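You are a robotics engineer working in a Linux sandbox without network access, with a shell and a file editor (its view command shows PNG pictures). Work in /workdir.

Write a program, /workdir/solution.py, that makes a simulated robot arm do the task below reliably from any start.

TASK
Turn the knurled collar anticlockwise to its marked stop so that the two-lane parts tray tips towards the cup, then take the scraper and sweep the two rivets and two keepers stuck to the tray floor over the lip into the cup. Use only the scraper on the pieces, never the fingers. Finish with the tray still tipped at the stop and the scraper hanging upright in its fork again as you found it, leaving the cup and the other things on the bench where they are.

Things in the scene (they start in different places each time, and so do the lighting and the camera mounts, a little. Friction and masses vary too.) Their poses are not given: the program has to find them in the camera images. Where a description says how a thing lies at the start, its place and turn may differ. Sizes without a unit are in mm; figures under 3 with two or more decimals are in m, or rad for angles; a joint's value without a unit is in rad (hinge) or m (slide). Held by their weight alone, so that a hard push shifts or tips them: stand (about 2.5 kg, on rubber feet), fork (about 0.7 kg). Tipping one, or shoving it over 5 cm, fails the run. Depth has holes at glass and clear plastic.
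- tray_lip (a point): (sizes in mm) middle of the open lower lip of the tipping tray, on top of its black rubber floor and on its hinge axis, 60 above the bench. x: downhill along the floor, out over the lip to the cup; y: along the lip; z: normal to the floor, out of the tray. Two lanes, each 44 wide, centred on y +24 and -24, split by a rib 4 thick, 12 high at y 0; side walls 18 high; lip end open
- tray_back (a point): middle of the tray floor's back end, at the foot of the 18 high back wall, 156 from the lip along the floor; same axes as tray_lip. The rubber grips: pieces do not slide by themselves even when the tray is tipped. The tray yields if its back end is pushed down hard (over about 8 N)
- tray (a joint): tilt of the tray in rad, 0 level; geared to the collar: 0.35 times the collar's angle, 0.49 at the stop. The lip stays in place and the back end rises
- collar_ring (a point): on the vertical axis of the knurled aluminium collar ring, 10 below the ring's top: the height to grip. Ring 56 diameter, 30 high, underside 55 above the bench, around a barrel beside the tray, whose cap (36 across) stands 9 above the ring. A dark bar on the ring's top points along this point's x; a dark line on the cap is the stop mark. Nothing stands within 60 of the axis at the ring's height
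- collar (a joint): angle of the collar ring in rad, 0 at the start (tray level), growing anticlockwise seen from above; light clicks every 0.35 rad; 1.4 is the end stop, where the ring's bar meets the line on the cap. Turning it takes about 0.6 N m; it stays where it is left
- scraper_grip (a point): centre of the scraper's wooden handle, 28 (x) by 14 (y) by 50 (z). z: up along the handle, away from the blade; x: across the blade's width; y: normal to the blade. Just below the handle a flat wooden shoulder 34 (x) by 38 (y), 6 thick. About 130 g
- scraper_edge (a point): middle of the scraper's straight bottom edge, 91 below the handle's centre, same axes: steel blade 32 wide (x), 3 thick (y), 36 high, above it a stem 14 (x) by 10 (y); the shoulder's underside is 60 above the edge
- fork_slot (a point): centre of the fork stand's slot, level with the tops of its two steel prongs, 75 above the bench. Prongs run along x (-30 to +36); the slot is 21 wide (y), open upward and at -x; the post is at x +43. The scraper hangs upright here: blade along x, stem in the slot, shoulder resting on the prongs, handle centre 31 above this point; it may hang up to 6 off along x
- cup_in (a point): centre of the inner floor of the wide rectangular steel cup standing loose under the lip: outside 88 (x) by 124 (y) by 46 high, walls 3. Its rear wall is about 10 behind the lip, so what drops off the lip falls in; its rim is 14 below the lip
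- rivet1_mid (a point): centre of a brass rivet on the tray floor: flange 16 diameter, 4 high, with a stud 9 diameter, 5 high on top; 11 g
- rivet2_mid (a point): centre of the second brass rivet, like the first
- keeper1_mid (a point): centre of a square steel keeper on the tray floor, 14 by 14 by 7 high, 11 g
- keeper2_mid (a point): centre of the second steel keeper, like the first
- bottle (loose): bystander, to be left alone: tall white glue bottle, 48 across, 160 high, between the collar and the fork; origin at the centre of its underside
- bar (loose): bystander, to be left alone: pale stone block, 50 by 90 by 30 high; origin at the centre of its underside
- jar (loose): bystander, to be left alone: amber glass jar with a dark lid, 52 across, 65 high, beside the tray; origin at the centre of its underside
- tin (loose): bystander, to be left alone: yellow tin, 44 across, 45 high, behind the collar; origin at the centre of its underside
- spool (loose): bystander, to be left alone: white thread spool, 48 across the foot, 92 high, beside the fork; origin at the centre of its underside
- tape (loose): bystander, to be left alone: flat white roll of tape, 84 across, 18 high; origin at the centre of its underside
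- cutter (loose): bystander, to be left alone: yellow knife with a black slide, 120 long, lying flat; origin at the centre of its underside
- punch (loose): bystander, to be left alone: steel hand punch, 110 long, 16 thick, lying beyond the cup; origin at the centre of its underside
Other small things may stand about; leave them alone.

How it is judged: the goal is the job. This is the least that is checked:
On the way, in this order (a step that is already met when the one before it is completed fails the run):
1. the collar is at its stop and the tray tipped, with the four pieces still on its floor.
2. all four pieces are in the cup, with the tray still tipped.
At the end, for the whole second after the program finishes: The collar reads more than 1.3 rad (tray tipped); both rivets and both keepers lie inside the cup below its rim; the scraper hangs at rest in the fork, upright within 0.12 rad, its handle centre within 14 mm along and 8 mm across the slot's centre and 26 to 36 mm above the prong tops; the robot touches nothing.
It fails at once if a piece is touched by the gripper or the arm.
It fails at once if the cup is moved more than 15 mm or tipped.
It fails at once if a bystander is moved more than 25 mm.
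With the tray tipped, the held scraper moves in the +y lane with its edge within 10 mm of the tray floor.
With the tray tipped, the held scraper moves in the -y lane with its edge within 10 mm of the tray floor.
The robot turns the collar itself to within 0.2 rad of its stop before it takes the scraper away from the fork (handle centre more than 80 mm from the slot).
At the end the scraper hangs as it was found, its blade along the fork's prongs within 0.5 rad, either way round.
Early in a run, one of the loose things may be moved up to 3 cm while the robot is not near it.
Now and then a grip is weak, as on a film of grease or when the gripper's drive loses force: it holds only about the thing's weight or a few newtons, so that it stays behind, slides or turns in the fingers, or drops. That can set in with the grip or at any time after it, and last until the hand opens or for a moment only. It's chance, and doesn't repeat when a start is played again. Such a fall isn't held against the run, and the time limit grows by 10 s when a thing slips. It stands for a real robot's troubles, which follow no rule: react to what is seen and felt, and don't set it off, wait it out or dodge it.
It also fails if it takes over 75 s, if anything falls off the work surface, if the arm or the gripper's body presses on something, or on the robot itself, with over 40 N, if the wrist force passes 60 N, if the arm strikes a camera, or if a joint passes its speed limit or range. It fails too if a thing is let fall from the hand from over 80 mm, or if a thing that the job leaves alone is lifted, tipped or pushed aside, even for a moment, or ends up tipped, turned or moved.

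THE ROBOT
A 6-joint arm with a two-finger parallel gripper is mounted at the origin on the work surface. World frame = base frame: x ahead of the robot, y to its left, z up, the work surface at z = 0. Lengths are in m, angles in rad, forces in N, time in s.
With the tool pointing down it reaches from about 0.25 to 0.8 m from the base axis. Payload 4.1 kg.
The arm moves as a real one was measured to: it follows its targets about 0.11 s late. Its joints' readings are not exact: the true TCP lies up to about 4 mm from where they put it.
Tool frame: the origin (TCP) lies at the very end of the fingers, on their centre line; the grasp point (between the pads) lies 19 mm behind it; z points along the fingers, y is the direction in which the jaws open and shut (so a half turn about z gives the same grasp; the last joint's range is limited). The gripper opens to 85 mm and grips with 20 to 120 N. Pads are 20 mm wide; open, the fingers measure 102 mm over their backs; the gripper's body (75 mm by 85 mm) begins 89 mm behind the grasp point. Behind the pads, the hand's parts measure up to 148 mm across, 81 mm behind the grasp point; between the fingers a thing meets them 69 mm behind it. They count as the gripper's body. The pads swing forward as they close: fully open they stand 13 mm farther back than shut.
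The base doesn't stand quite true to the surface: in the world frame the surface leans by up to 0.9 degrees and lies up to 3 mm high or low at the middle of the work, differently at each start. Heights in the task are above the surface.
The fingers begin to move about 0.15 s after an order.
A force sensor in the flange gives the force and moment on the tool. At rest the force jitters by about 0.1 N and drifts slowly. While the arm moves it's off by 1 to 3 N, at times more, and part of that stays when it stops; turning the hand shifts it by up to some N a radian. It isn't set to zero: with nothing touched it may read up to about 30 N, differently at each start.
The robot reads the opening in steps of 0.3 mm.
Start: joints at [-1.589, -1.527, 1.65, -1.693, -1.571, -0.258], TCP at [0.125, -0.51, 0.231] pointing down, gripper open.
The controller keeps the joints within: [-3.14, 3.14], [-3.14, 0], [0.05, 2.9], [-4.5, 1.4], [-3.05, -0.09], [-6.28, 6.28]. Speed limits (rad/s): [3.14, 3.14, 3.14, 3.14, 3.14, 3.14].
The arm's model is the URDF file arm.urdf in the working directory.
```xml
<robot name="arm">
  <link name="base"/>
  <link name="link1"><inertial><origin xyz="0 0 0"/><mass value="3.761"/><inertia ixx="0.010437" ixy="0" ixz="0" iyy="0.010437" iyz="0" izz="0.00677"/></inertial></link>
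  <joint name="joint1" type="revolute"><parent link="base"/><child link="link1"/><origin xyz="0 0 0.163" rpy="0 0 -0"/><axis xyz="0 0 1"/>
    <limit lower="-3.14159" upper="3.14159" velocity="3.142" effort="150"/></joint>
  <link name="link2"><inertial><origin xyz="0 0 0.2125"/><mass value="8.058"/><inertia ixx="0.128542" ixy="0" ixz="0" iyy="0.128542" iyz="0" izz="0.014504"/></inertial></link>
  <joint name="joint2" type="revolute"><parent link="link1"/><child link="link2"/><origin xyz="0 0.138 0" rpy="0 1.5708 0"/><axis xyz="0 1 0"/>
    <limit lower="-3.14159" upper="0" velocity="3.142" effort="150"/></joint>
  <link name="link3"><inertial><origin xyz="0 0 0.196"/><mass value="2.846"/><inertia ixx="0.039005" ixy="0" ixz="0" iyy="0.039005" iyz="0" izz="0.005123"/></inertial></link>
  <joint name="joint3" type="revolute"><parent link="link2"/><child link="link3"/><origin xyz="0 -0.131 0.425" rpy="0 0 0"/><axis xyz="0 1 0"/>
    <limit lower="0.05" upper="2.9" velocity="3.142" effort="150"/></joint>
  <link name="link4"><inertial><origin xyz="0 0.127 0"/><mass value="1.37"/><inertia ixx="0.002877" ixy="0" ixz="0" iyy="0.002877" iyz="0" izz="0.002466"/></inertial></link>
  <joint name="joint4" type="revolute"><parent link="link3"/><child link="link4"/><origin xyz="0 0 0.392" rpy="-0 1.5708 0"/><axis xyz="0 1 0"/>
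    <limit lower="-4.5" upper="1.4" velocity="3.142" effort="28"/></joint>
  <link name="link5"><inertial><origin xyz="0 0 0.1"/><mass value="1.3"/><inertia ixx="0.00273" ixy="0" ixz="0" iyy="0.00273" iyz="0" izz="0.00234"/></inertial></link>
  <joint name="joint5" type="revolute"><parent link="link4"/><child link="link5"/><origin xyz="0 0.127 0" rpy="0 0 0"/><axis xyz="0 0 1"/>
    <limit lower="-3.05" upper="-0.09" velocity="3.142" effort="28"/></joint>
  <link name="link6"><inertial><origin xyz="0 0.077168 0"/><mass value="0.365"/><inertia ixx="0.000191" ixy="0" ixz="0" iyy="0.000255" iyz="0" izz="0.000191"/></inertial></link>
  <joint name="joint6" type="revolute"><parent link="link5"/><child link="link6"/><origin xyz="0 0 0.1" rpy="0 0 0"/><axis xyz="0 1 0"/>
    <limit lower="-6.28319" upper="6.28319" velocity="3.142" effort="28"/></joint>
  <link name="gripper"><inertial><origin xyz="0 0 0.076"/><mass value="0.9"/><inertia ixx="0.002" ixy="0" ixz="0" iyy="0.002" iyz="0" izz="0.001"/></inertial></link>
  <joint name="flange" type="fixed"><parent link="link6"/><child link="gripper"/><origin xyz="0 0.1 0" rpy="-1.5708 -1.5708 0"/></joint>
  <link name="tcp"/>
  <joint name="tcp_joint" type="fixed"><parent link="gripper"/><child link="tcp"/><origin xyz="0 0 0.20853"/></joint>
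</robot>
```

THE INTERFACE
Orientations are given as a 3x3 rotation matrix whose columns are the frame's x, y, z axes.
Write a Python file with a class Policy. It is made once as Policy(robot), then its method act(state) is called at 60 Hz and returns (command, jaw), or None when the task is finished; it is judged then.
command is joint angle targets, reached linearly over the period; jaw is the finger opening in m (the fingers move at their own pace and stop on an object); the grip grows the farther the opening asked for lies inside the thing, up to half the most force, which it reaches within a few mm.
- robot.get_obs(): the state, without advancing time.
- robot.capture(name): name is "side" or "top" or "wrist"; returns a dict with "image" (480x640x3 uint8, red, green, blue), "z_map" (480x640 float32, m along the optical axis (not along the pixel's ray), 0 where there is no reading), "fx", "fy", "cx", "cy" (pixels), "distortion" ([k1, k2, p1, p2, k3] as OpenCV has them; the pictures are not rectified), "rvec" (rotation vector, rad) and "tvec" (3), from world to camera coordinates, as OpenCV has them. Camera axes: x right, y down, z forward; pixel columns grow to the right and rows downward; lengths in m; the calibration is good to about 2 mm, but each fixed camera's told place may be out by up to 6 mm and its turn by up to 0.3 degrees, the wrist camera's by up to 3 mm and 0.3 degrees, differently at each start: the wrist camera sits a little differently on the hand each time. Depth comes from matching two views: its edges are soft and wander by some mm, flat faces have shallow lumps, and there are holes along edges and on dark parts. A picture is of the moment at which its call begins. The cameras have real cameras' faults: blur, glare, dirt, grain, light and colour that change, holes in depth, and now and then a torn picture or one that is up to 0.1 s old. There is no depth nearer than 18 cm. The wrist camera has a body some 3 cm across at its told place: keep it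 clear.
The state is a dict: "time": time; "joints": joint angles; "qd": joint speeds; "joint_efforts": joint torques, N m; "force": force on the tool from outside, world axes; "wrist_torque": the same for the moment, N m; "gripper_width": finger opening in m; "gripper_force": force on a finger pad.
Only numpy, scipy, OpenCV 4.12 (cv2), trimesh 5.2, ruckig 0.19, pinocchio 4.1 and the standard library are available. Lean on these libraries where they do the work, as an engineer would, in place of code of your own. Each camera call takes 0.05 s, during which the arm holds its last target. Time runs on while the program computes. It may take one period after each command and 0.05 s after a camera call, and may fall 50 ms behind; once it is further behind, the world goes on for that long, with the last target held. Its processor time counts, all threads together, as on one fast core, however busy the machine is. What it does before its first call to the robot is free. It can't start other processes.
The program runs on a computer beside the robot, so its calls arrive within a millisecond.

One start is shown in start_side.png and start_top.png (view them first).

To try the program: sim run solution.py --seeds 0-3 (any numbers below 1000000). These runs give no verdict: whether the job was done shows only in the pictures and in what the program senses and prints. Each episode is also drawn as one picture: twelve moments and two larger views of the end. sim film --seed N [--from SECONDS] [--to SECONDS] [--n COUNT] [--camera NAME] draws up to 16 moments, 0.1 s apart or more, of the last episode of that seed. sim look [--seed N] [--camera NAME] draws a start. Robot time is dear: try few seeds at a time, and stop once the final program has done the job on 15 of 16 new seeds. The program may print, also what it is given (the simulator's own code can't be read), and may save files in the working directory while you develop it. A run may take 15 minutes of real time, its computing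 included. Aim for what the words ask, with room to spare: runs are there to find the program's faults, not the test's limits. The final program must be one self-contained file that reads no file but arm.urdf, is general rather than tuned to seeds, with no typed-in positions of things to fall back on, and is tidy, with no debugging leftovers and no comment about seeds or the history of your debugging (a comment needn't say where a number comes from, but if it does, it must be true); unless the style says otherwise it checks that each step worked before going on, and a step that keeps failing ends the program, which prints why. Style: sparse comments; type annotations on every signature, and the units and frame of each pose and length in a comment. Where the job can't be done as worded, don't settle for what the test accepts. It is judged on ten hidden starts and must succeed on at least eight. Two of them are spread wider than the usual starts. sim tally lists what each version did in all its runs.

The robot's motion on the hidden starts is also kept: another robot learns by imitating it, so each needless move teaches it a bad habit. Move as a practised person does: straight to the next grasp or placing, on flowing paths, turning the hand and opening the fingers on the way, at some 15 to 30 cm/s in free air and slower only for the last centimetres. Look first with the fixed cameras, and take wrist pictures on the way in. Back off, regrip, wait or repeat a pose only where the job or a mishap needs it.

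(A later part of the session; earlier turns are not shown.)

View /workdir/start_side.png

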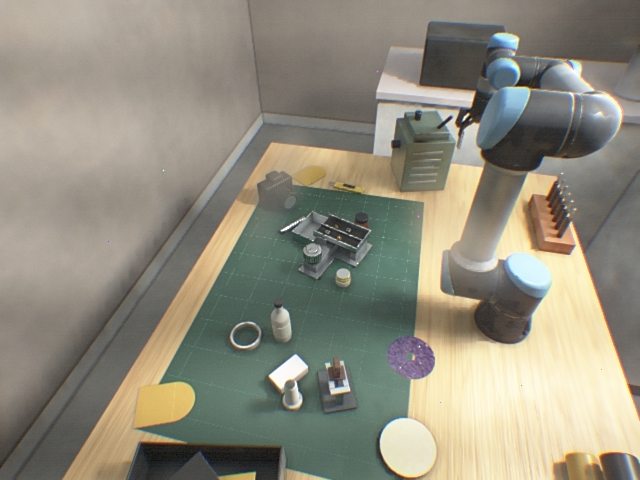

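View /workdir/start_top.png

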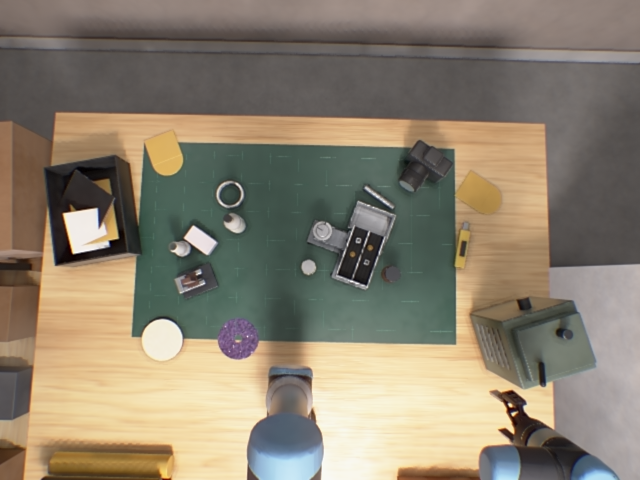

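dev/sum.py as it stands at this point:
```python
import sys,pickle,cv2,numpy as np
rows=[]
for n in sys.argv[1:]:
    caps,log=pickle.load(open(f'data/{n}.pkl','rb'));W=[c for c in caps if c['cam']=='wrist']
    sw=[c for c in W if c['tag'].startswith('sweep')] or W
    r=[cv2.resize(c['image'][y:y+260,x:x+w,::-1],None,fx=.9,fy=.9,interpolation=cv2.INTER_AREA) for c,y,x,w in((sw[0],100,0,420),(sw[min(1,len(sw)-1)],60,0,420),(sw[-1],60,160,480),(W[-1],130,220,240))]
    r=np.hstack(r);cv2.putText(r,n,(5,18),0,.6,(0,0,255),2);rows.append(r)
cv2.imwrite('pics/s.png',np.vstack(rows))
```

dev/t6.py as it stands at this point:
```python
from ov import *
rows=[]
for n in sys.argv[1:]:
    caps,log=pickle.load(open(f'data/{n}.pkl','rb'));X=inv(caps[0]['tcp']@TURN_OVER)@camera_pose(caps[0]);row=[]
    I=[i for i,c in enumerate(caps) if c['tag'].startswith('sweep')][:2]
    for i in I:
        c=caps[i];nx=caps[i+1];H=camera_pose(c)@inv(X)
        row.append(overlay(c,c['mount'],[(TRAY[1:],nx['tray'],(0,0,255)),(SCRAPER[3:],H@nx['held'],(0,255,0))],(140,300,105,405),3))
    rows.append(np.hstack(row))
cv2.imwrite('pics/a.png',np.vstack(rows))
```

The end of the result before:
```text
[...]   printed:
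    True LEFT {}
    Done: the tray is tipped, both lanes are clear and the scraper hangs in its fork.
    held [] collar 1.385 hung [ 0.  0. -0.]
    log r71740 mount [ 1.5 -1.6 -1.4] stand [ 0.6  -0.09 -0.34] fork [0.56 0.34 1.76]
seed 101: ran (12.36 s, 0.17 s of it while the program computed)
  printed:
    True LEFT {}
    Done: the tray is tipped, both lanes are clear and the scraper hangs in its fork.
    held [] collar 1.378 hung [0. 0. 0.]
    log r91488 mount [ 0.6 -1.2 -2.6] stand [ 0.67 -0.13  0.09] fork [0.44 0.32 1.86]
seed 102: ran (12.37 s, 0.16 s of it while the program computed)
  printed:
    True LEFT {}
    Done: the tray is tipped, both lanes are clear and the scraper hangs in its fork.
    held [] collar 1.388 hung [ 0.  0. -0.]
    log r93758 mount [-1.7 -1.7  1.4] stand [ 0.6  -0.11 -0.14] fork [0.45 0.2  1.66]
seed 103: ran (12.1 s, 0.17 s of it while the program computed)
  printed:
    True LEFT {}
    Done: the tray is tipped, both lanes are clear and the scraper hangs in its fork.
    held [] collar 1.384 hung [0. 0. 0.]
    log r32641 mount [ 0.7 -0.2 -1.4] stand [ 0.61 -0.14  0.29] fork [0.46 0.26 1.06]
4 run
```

```bash
cd /workdir && cat > dev/slide2.py <<'E'
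import sys,pickle,subprocess,cv2,numpy as np
rows=[]
for a in sys.argv[1:]:
    seed,n=a.split(':');caps,log=pickle.load(open(f'data/{n}.pkl','rb'))
    i0=[i for i,l in enumerate(log) if l['tag']=='' and l['gripper_force']>20][0]
    T=np.array([l['time'] for l in log[i0:]]);Y=np.unwrap([l['hand'][3] for l in log[i0:]]);Y-=Y[0]
    t0=round(T[0]+1.0,1)
    out=subprocess.run(f'sim film --seed {seed} --from {t0} --to {t0+3.3:.1f} --n 12 --camera wrist',shell=True,capture_output=True,text=True).stdout.split()[-1]
    im=cv2.imread(out);fr=[]
    for k in range(12):
        f=im[k//4*225:k//4*225+130,k%4*300+135:k%4*300+300].copy();t=t0+.3*k
        cv2.putText(f,f'{seed} {np.interp(t,T,Y):.3f}',(2,120),0,.45,(0,255,255));fr.append(f)
    rows.append(np.hstack(fr))
cv2.imwrite('pics/a.png',np.vstack(rows))
E
python dev/slide2.py 100:r71740 101:r91488 102:r93758 103:r32641
```

View /workdir/pics/a.png

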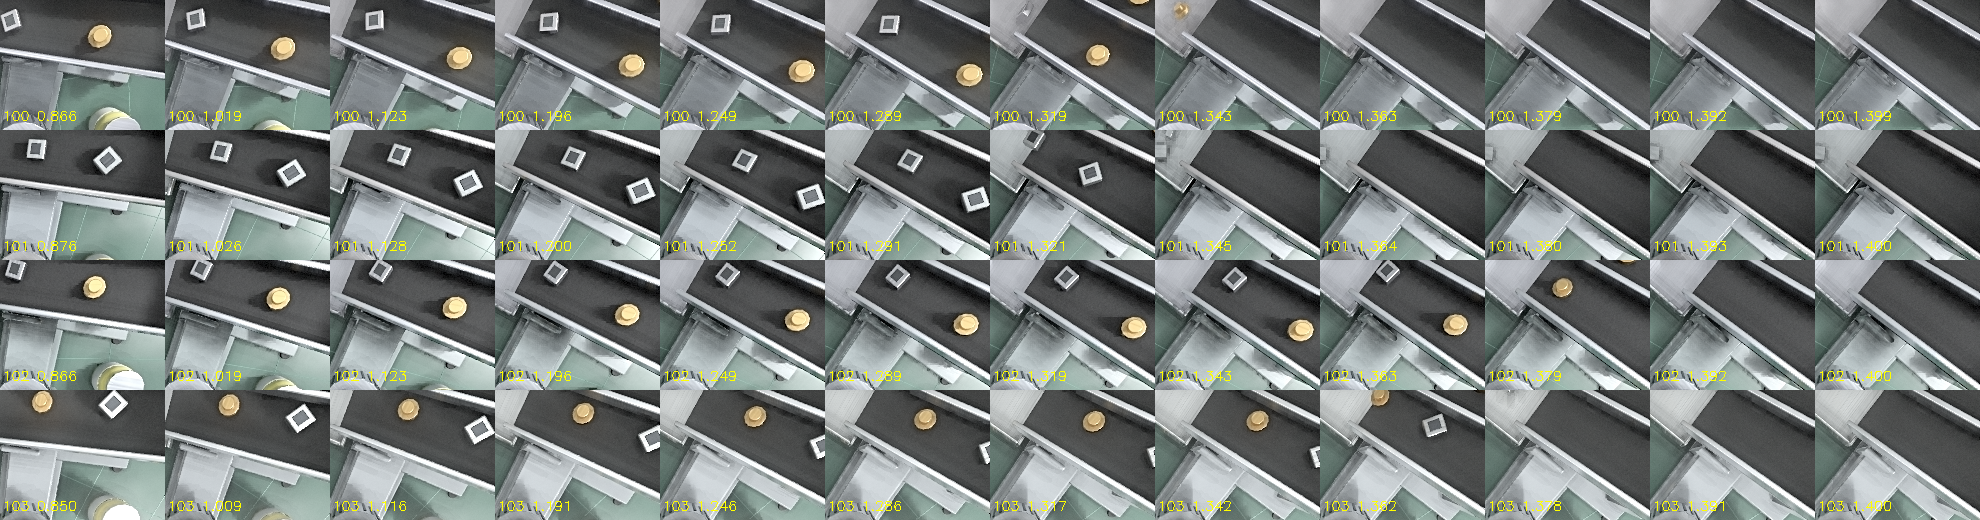

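```bash
cd /workdir && python dev/sum.py r93814 r89076 r03940 r20605; python -m pyflakes solution.py 2>&1 | head; awk 'length>120' solution.py; grep -n -i -e seed -e debug -e TODO solution.py; md5sum solution.py; sim run solution.py --seeds 104-107
```

View /workdir/pics/s.png

```text
2c9bd287ec50c2e8116dec6513c4459b  solution.py
seed 104: ran (23.64 s, 0.17 s of it while the program computed)
  peaks (forces smoothed over 0.04 s; joint_speed as a share of its limit): {'wrist_N': 14.86, 'joint_speed': 0.44}
  printed:
    No piece is on the tray: they seem to have slid off by themselves when it tipped.
    Done: the tray is tipped, both lanes are clear and the scraper hangs in its fork.
seed 105: ran (24.48 s, 0.15 s of it while the program computed)
  peaks (forces smoothed over 0.04 s; joint_speed as a share of its limit): {'wrist_N': 16.45, 'joint_speed': 0.44}
  printed:
    No piece is on the tray: they seem to have slid off by themselves when it tipped.
    Done: the tray is tipped, both lanes are clear and the scraper hangs in its fork.
seed 106: ran (23.83 s, 0.15 s of it while the program computed)
  peaks (forces smoothed over 0.04 s; joint_speed as a share of its limit): {'wrist_N': 20.18, 'joint_speed': 0.44}
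  printed:
    Done: the tray is tipped, both lanes are clear and the scraper hangs in its fork.
seed 107: ran (23.27 s, 0.16 s of it while the program computed)
  peaks (forces smoothed over 0.04 s; joint_speed as a share of its limit): {'wrist_N': 16.79, 'joint_speed': 0.44}
  printed:
    No piece is on the tray: they seem to have slid off by themselves when it tipped.
    Done: the tray is tipped, both lanes are clear and the scraper hangs in its fork.
seed 104 drawn, picture: /workdir/pics/film_65_104.png
seed 105 drawn, picture: /workdir/pics/film_65_105.png
seed 106 drawn, picture: /workdir/pics/film_65_106.png
seed 107 drawn, picture: /workdir/pics/film_65_107.png
4 run
```

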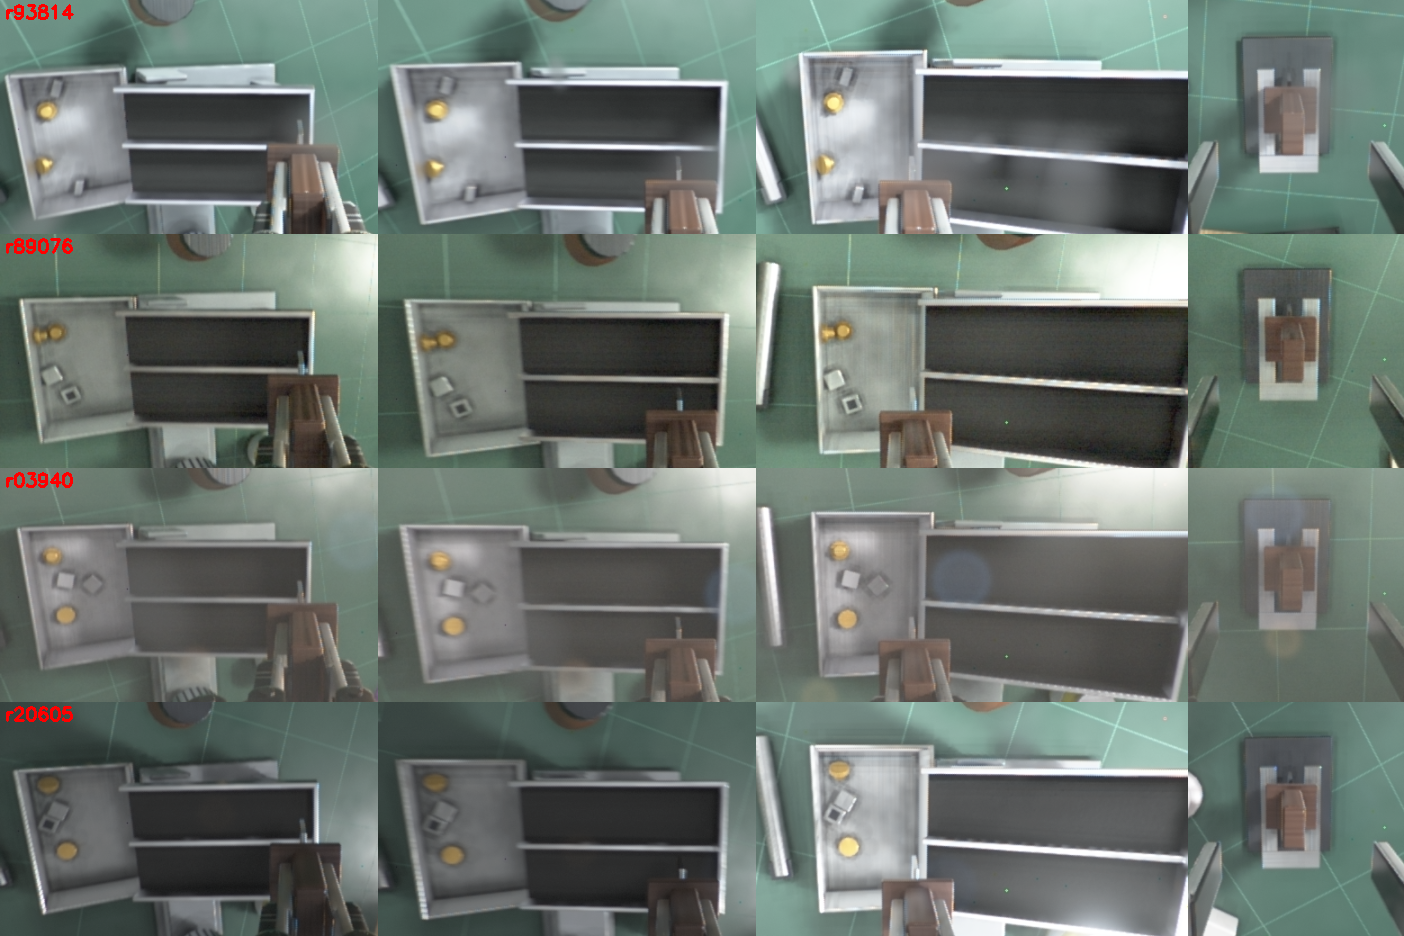

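```bash
cd /workdir && cat > dev/f1.py <<'E'
import sys,subprocess,cv2,numpy as np
def film(seed,a,b,n,cam='wrist'):
    out=subprocess.run(f'sim film --seed {seed} --from {a:.1f} --to {b:.1f} --n {n} --camera {cam}',shell=True,capture_output=True,text=True).stdout.split()[-1]
    im=cv2.imread(out);return [im[k//4*225:k//4*225+225,k%4*300:k%4*300+300] for k in range(n)]
if __name__=='__main__':
    rows=[]
    for s in sys.argv[1:]:
        fr=[np.hstack([f[:140,:60][:, :0],f[:140,130:]]) for f in film(s,5.2,6.7,16)][::1]
        rows.append(np.hstack(fr[2:14]))
    cv2.imwrite('pics/a.png',np.vstack(rows))
E
python dev/f1.py 104 105 106 107
cat > dev/f2.py <<'E'
from f1 import *
rows=[]
for a in sys.argv[1:]:
    s,T=a.split(':');T=float(T)
    fr=film(s,T-11.2,T-4.9,8)
    row=[fr[0],fr[1],fr[4],fr[6],fr[7],film(s,T-.4,T-.1,4)[3]]
    cv2.putText(row[0],s,(250,20),0,.6,(0,0,255),2);rows.append(np.hstack(row))
cv2.imwrite('pics/s.png',np.vstack(rows))
E
python dev/f2.py 104:23.64 105:24.48 106:23.83 107:23.27
```

View /workdir/pics/a.png

View /workdir/pics/s.png

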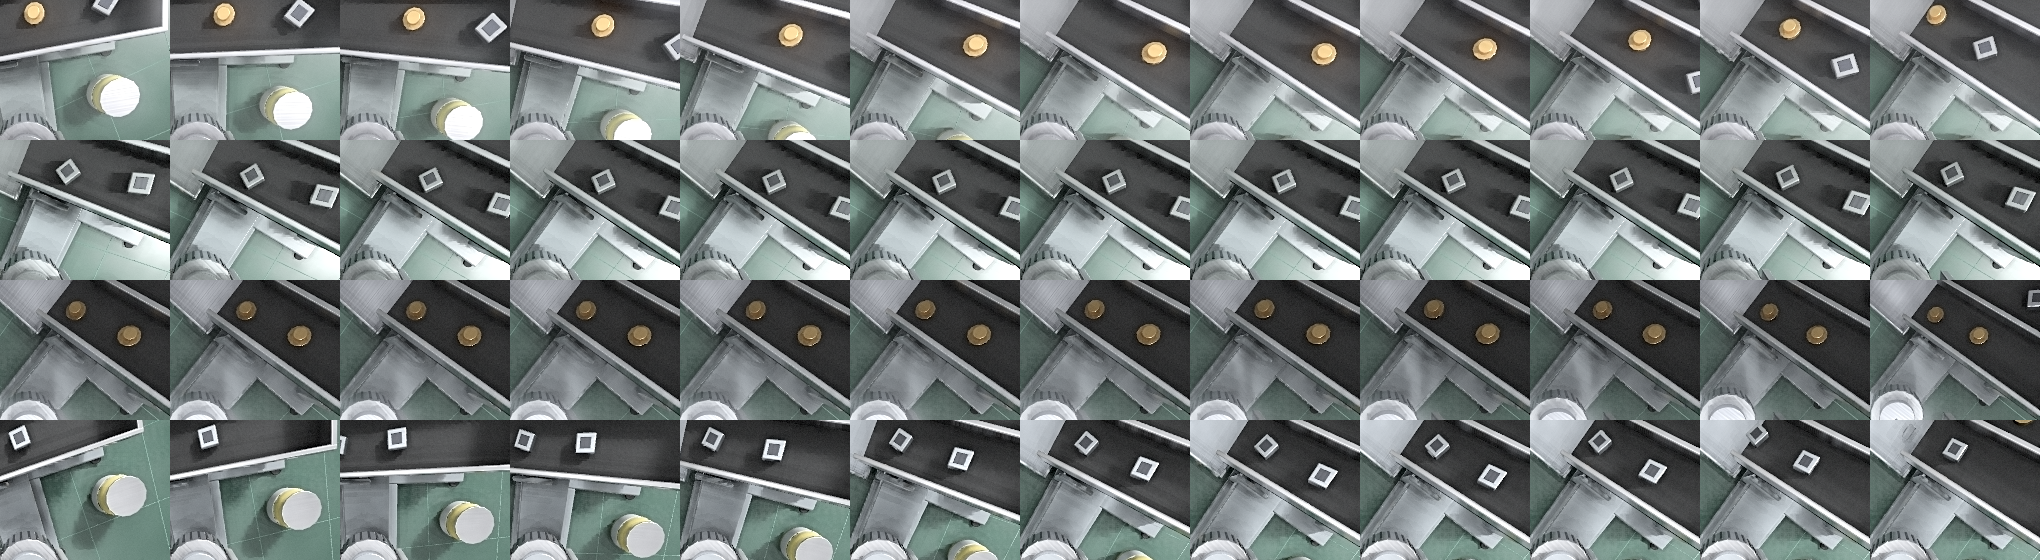

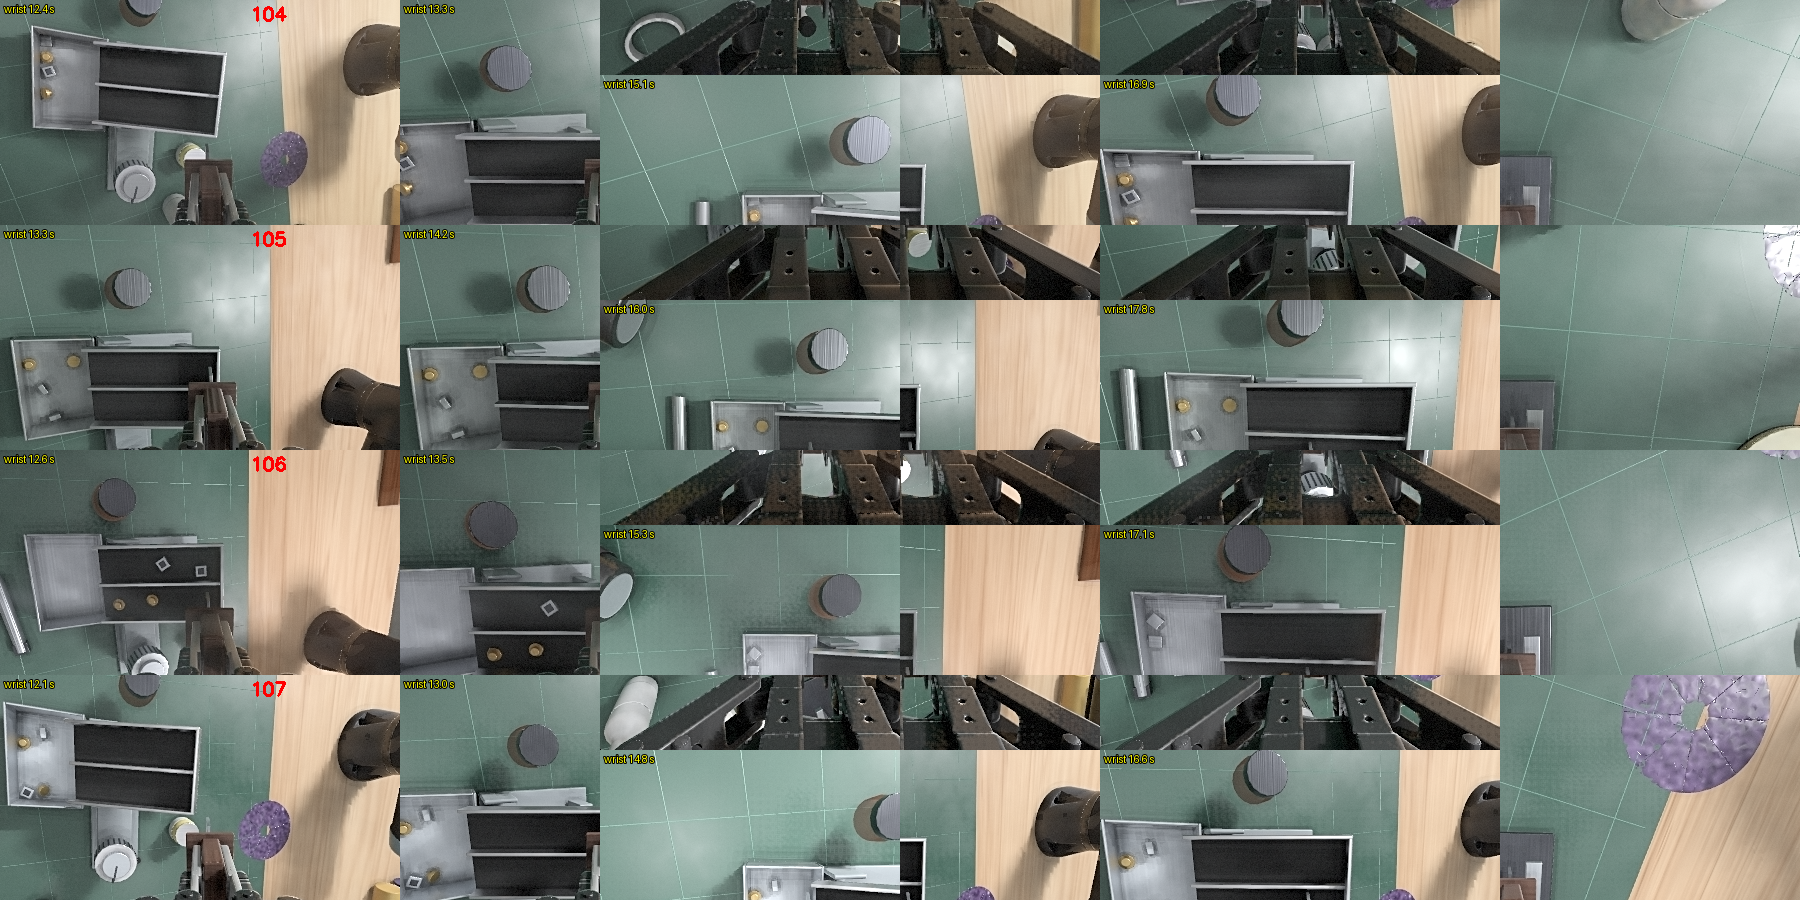

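```bash
cd /workdir && cat > dev/f2.py <<'E'
from f1 import *
rows=[]
for a in sys.argv[1:]:
    s,T=a.split(':');T=float(T)
    fr=film(s,T-11.1,T-.1,12);g=film(s,T-6.2,T-4.0,12)
    row=[fr[0],fr[2],fr[4],g[3],g[6],fr[11]]
    cv2.putText(row[0],s,(250,20),0,.6,(0,0,255),2);rows.append(np.hstack(row))
cv2.imwrite('pics/s.png',np.vstack(rows))
E
python dev/f2.py 104:23.64 105:24.48 106:23.83 107:23.27; sim run solution.py --seeds 108-111 | grep -v drawn
```

View /workdir/pics/s.png

```text
seed 108: ran (24.48 s, 0.15 s of it while the program computed)
  peaks (forces smoothed over 0.04 s; joint_speed as a share of its limit): {'wrist_N': 14.91, 'joint_speed': 0.44}
  printed:
    No piece is on the tray: they seem to have slid off by themselves when it tipped.
    Done: the tray is tipped, both lanes are clear and the scraper hangs in its fork.
seed 109: ran (27.35 s, 0.18 s of it while the program computed)
  peaks (forces smoothed over 0.04 s; joint_speed as a share of its limit): {'wrist_N': 14.51, 'joint_speed': 0.44}
  printed:
    The grip has gone weak; putting the scraper back to grip it afresh.
    Done: the tray is tipped, both lanes are clear and the scraper hangs in its fork.
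seed 110: ran (23.33 s, 0.15 s of it while the program computed)
  peaks (forces smoothed over 0.04 s; joint_speed as a share of its limit): {'wrist_N': 15.48, 'joint_speed': 0.44}
  printed:
    Done: the tray is tipped, both lanes are clear and the scraper hangs in its fork.
seed 111: ran (25.07 s, 0.17 s of it while the program computed)
  peaks (forces smoothed over 0.04 s; joint_speed as a share of its limit): {'wrist_N': 18.08, 'joint_speed': 0.44}
  printed:
    No piece is on the tray: they seem to have slid off by themselves when it tipped.
    Done: the tray is tipped, both lanes are clear and the scraper hangs in its fork.
4 run
```

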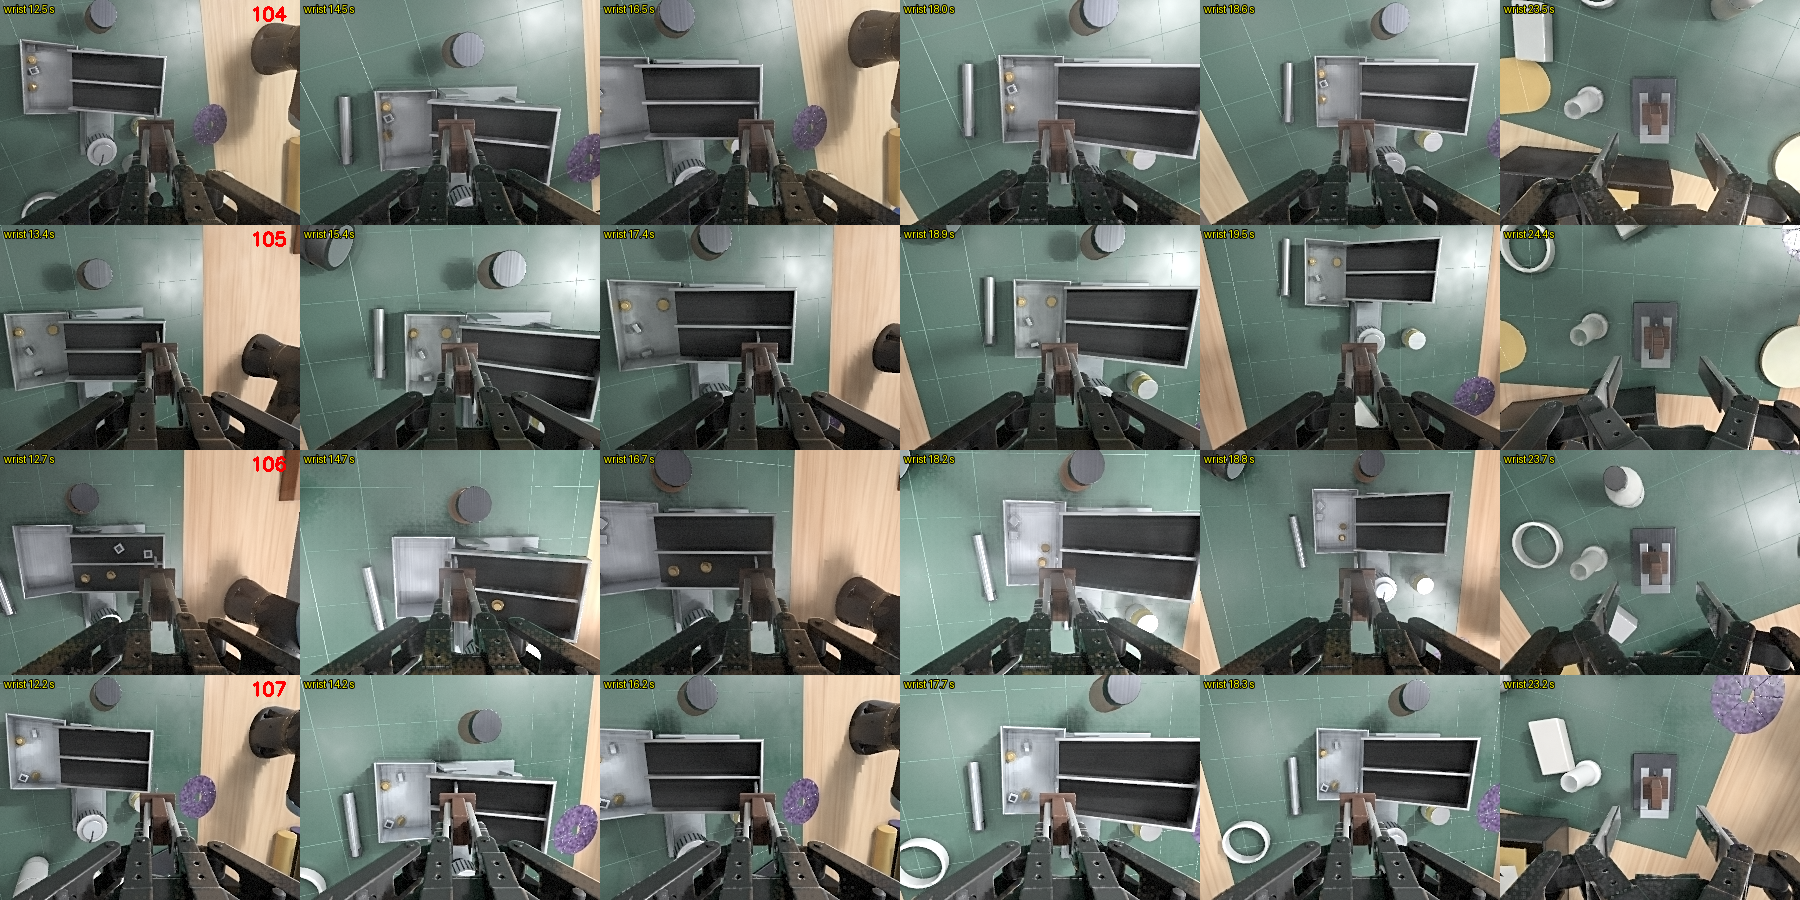

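```bash
cd /workdir && python dev/f2.py 108:24.48 109:27.35 110:23.33 111:25.07; sim run solution.py --seeds 112-115 | grep -v drawn
```

View /workdir/pics/s.png

```text
seed 112: ran (26.17 s, 0.15 s of it while the program computed)
  peaks (forces smoothed over 0.04 s; joint_speed as a share of its limit): {'wrist_N': 20.84, 'joint_speed': 0.44}
  printed:
    The collar is at 1.37 rad, short of its stop; gripping again.
    No piece is on the tray: they seem to have slid off by themselves when it tipped.
    Done: the tray is tipped, both lanes are clear and the scraper hangs in its fork.
seed 113: ran (24.78 s, 0.15 s of it while the program computed)
  peaks (forces smoothed over 0.04 s; joint_speed as a share of its limit): {'wrist_N': 15.94, 'joint_speed': 0.44}
  printed:
    Done: the tray is tipped, both lanes are clear and the scraper hangs in its fork.
seed 114: ran (24.29 s, 0.16 s of it while the program computed)
  peaks (forces smoothed over 0.04 s; joint_speed as a share of its limit): {'wrist_N': 13.03, 'joint_speed': 0.44}
  printed:
    No piece is on the tray: they seem to have slid off by themselves when it tipped.
    Done: the tray is tipped, both lanes are clear and the scraper hangs in its fork.
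seed 115: ran (23.74 s, 0.16 s of it while the program computed)
  peaks (forces smoothed over 0.04 s; joint_speed as a share of its limit): {'wrist_N': 16.34, 'joint_speed': 0.44}
  printed:
    No piece is on the tray: they seem to have slid off by themselves when it tipped.
    Done: the tray is tipped, both lanes are clear and the scraper hangs in its fork.
4 run
```

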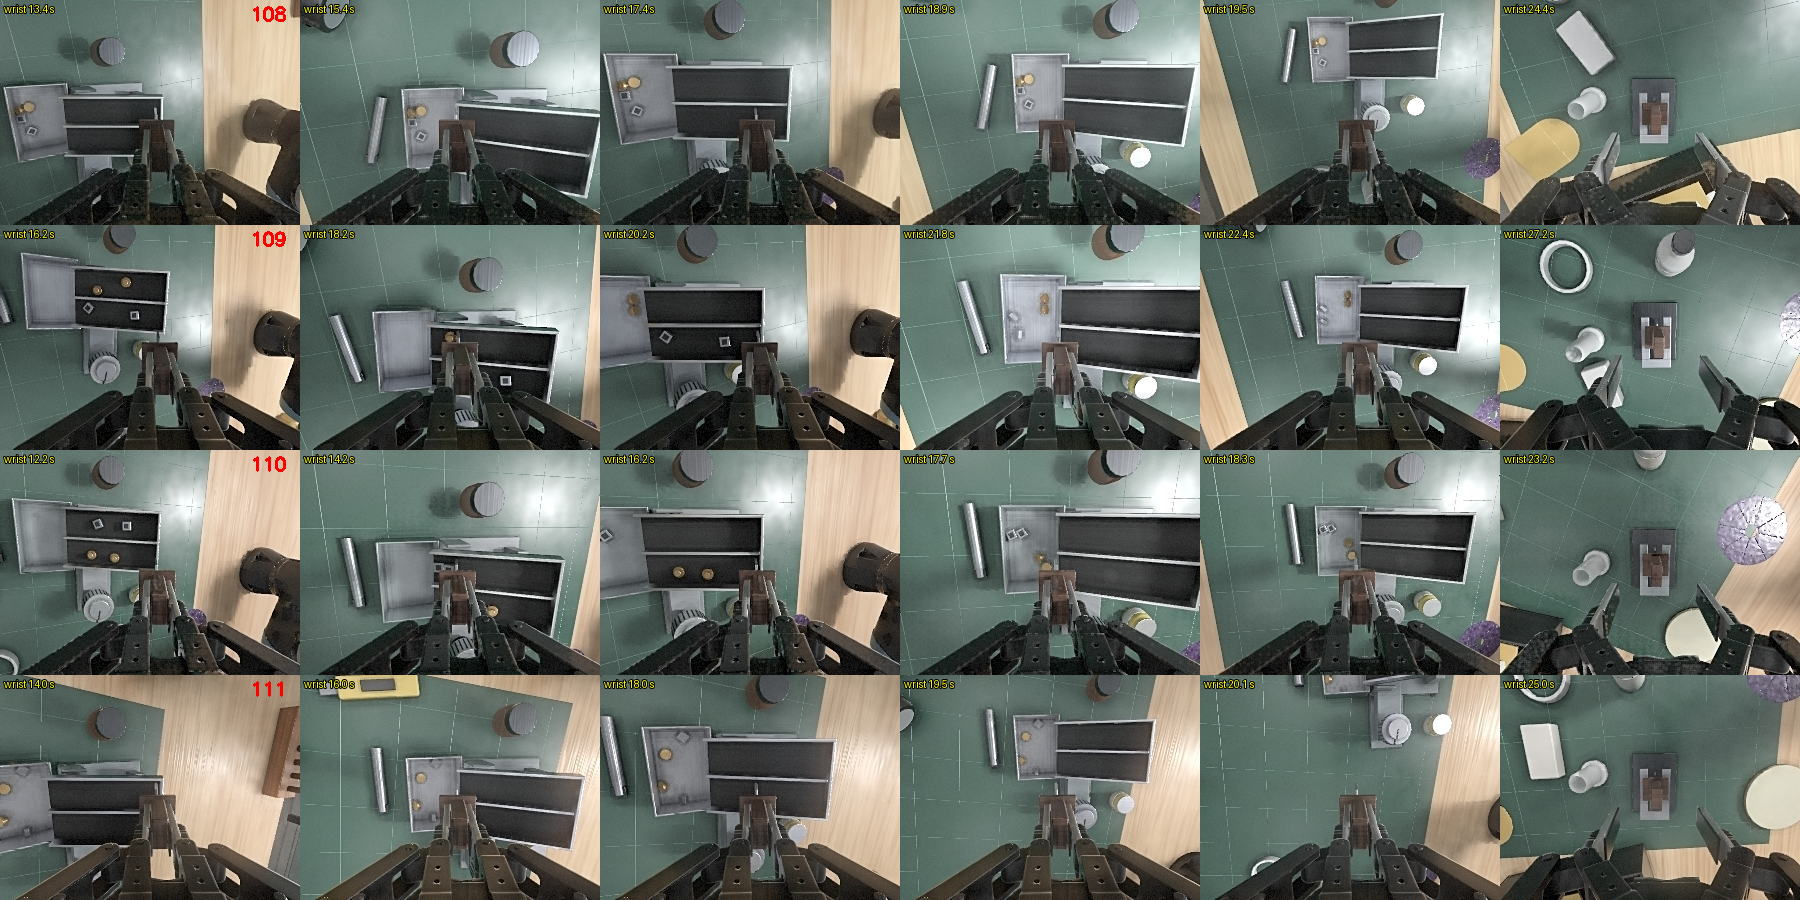

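```bash
cd /workdir && python dev/f2.py 112:26.17 113:24.78 114:24.29 115:23.74
cat > dev/f3.py <<'E'
from f1 import *
rows=[]
for s in sys.argv[1:]:
    fr=film(s,4.8,6.3,16)+film(s,6.4,7.9,16)
    fr=[f[:130,140:].copy() for f in fr[:24]];cv2.putText(fr[0],s,(5,120),0,.6,(0,0,255),2)
    rows+=[np.hstack(fr[:12]),np.hstack(fr[12:])]
cv2.imwrite('pics/a.png',np.vstack(rows))
E
python dev/f3.py 108 111 112 114 115; sim tally | tail -5; md5sum solution.py
```

View /workdir/pics/s.png

View /workdir/pics/a.png

```text
version 12, dev/logged.py: 5 runs, on seeds 2-3,9,13-14; peak wrist force 18 N, highest fall 156 mm, largest shift of a thing to be left alone 1 mm
version 13, dev/logged.py: 1 runs, on seeds 7; peak wrist force 15 N, highest fall 32 mm, largest shift of a thing to be left alone 0 mm
version 14, dev/logged.py: 4 runs, on seeds 100-103; peak wrist force 16 N, highest fall 35 mm, largest shift of a thing to be left alone 0 mm
version 15, dev/logged.py: 4 runs, on seeds 100-103; peak wrist force 15 N, highest fall 36 mm, largest shift of a thing to be left alone 0 mm
version 16, solution.py as it stands: 12 runs, on seeds 104-115; peak wrist force 21 N, highest fall 37 mm, largest shift of a thing to be left alone 0 mm
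2c9bd287ec50c2e8116dec6513c4459b  solution.py
```

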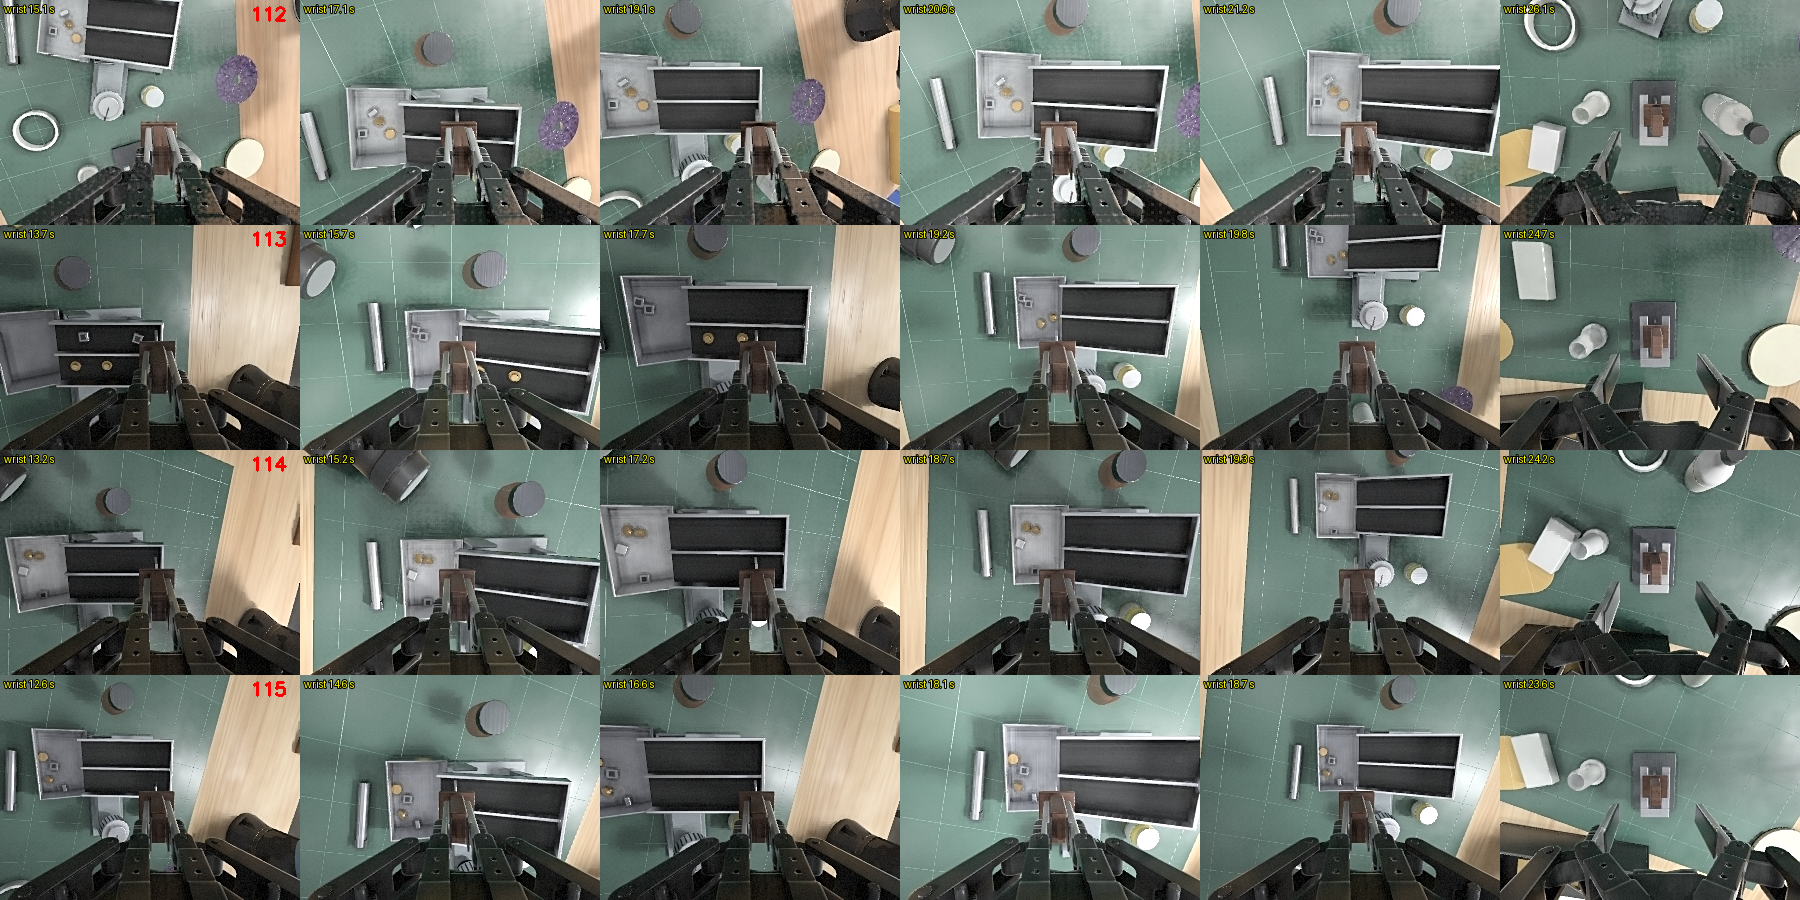

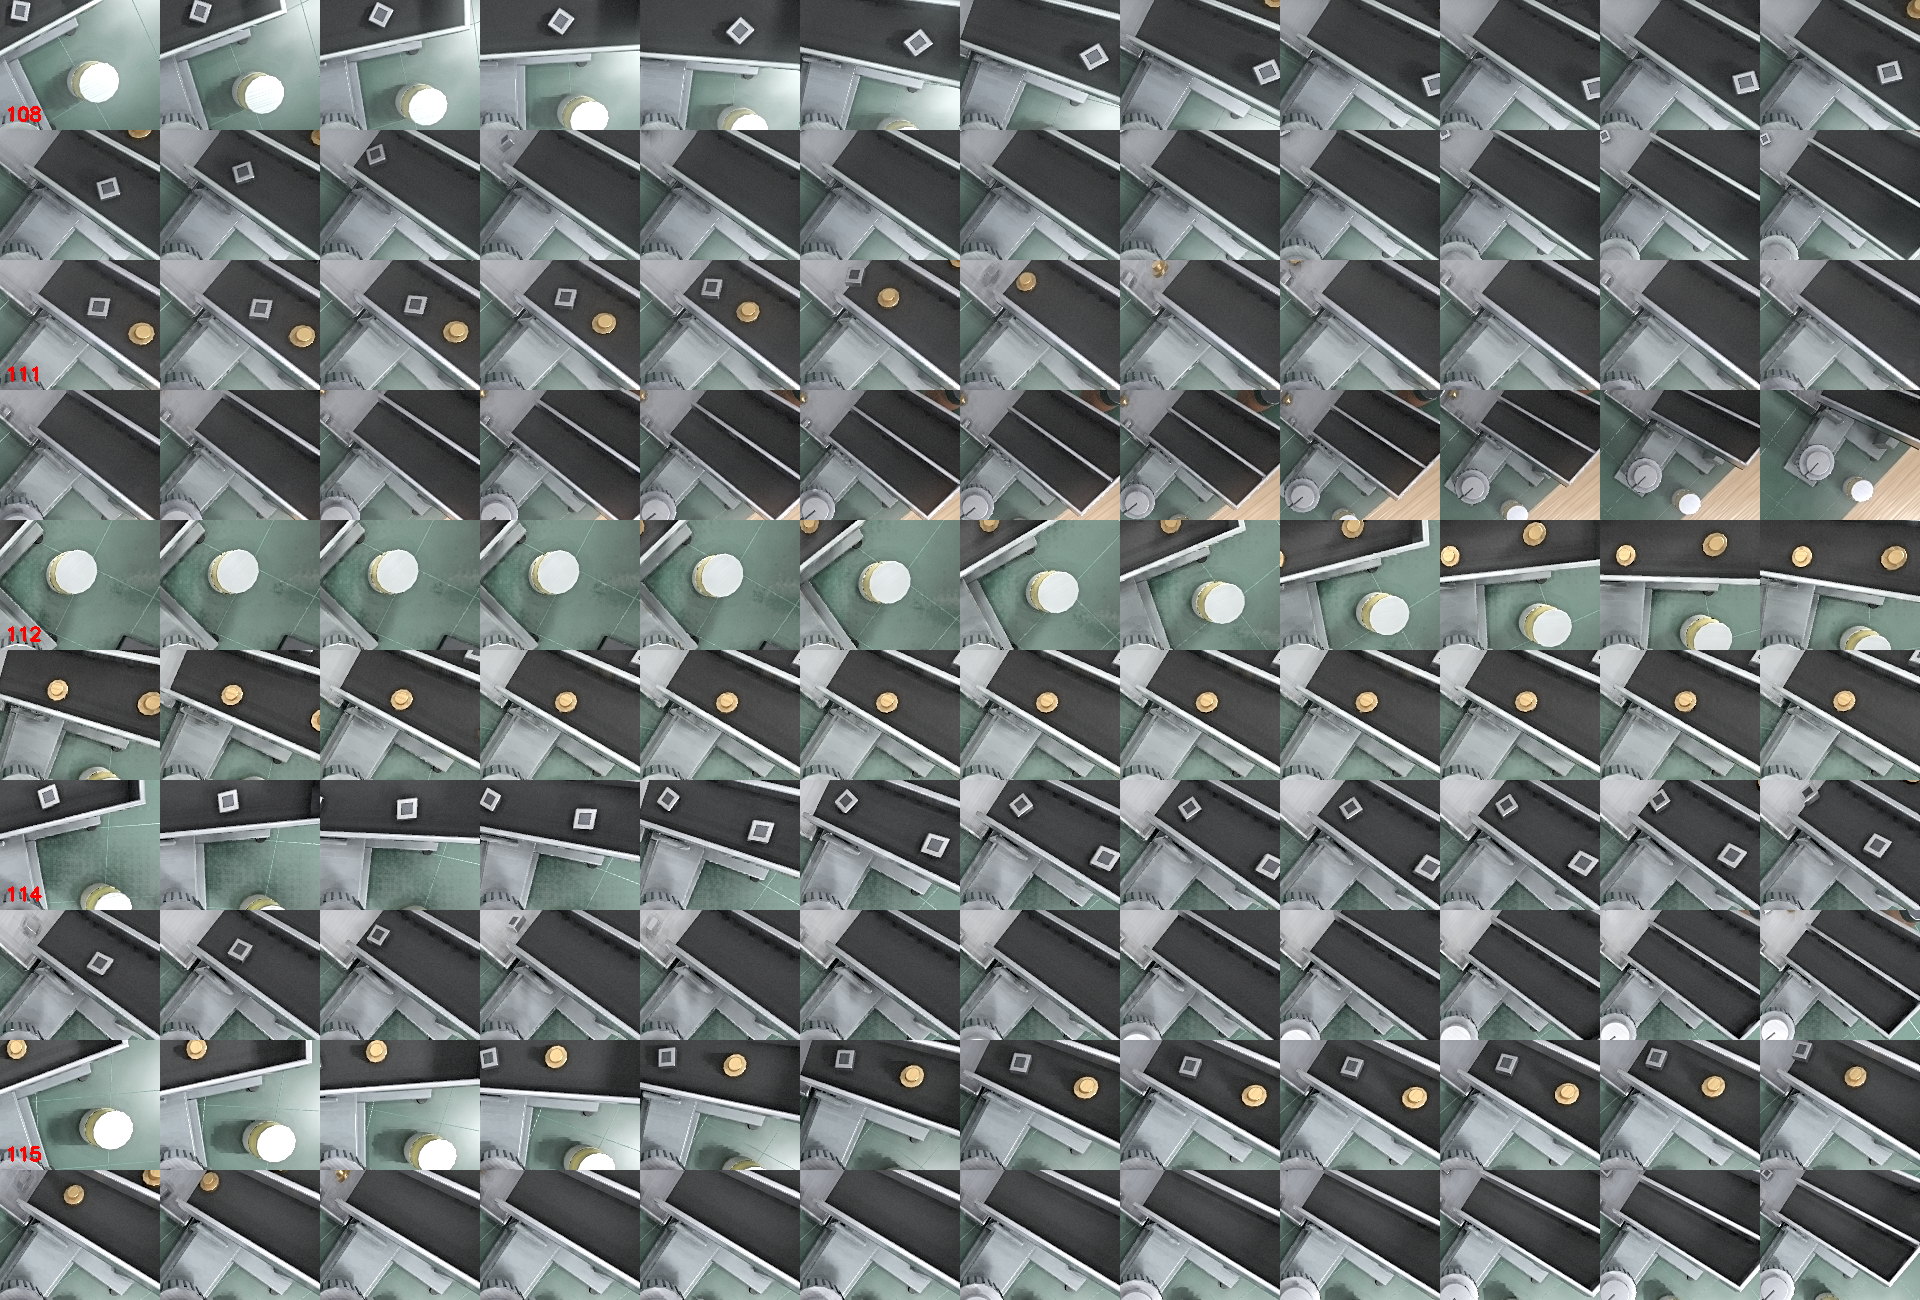

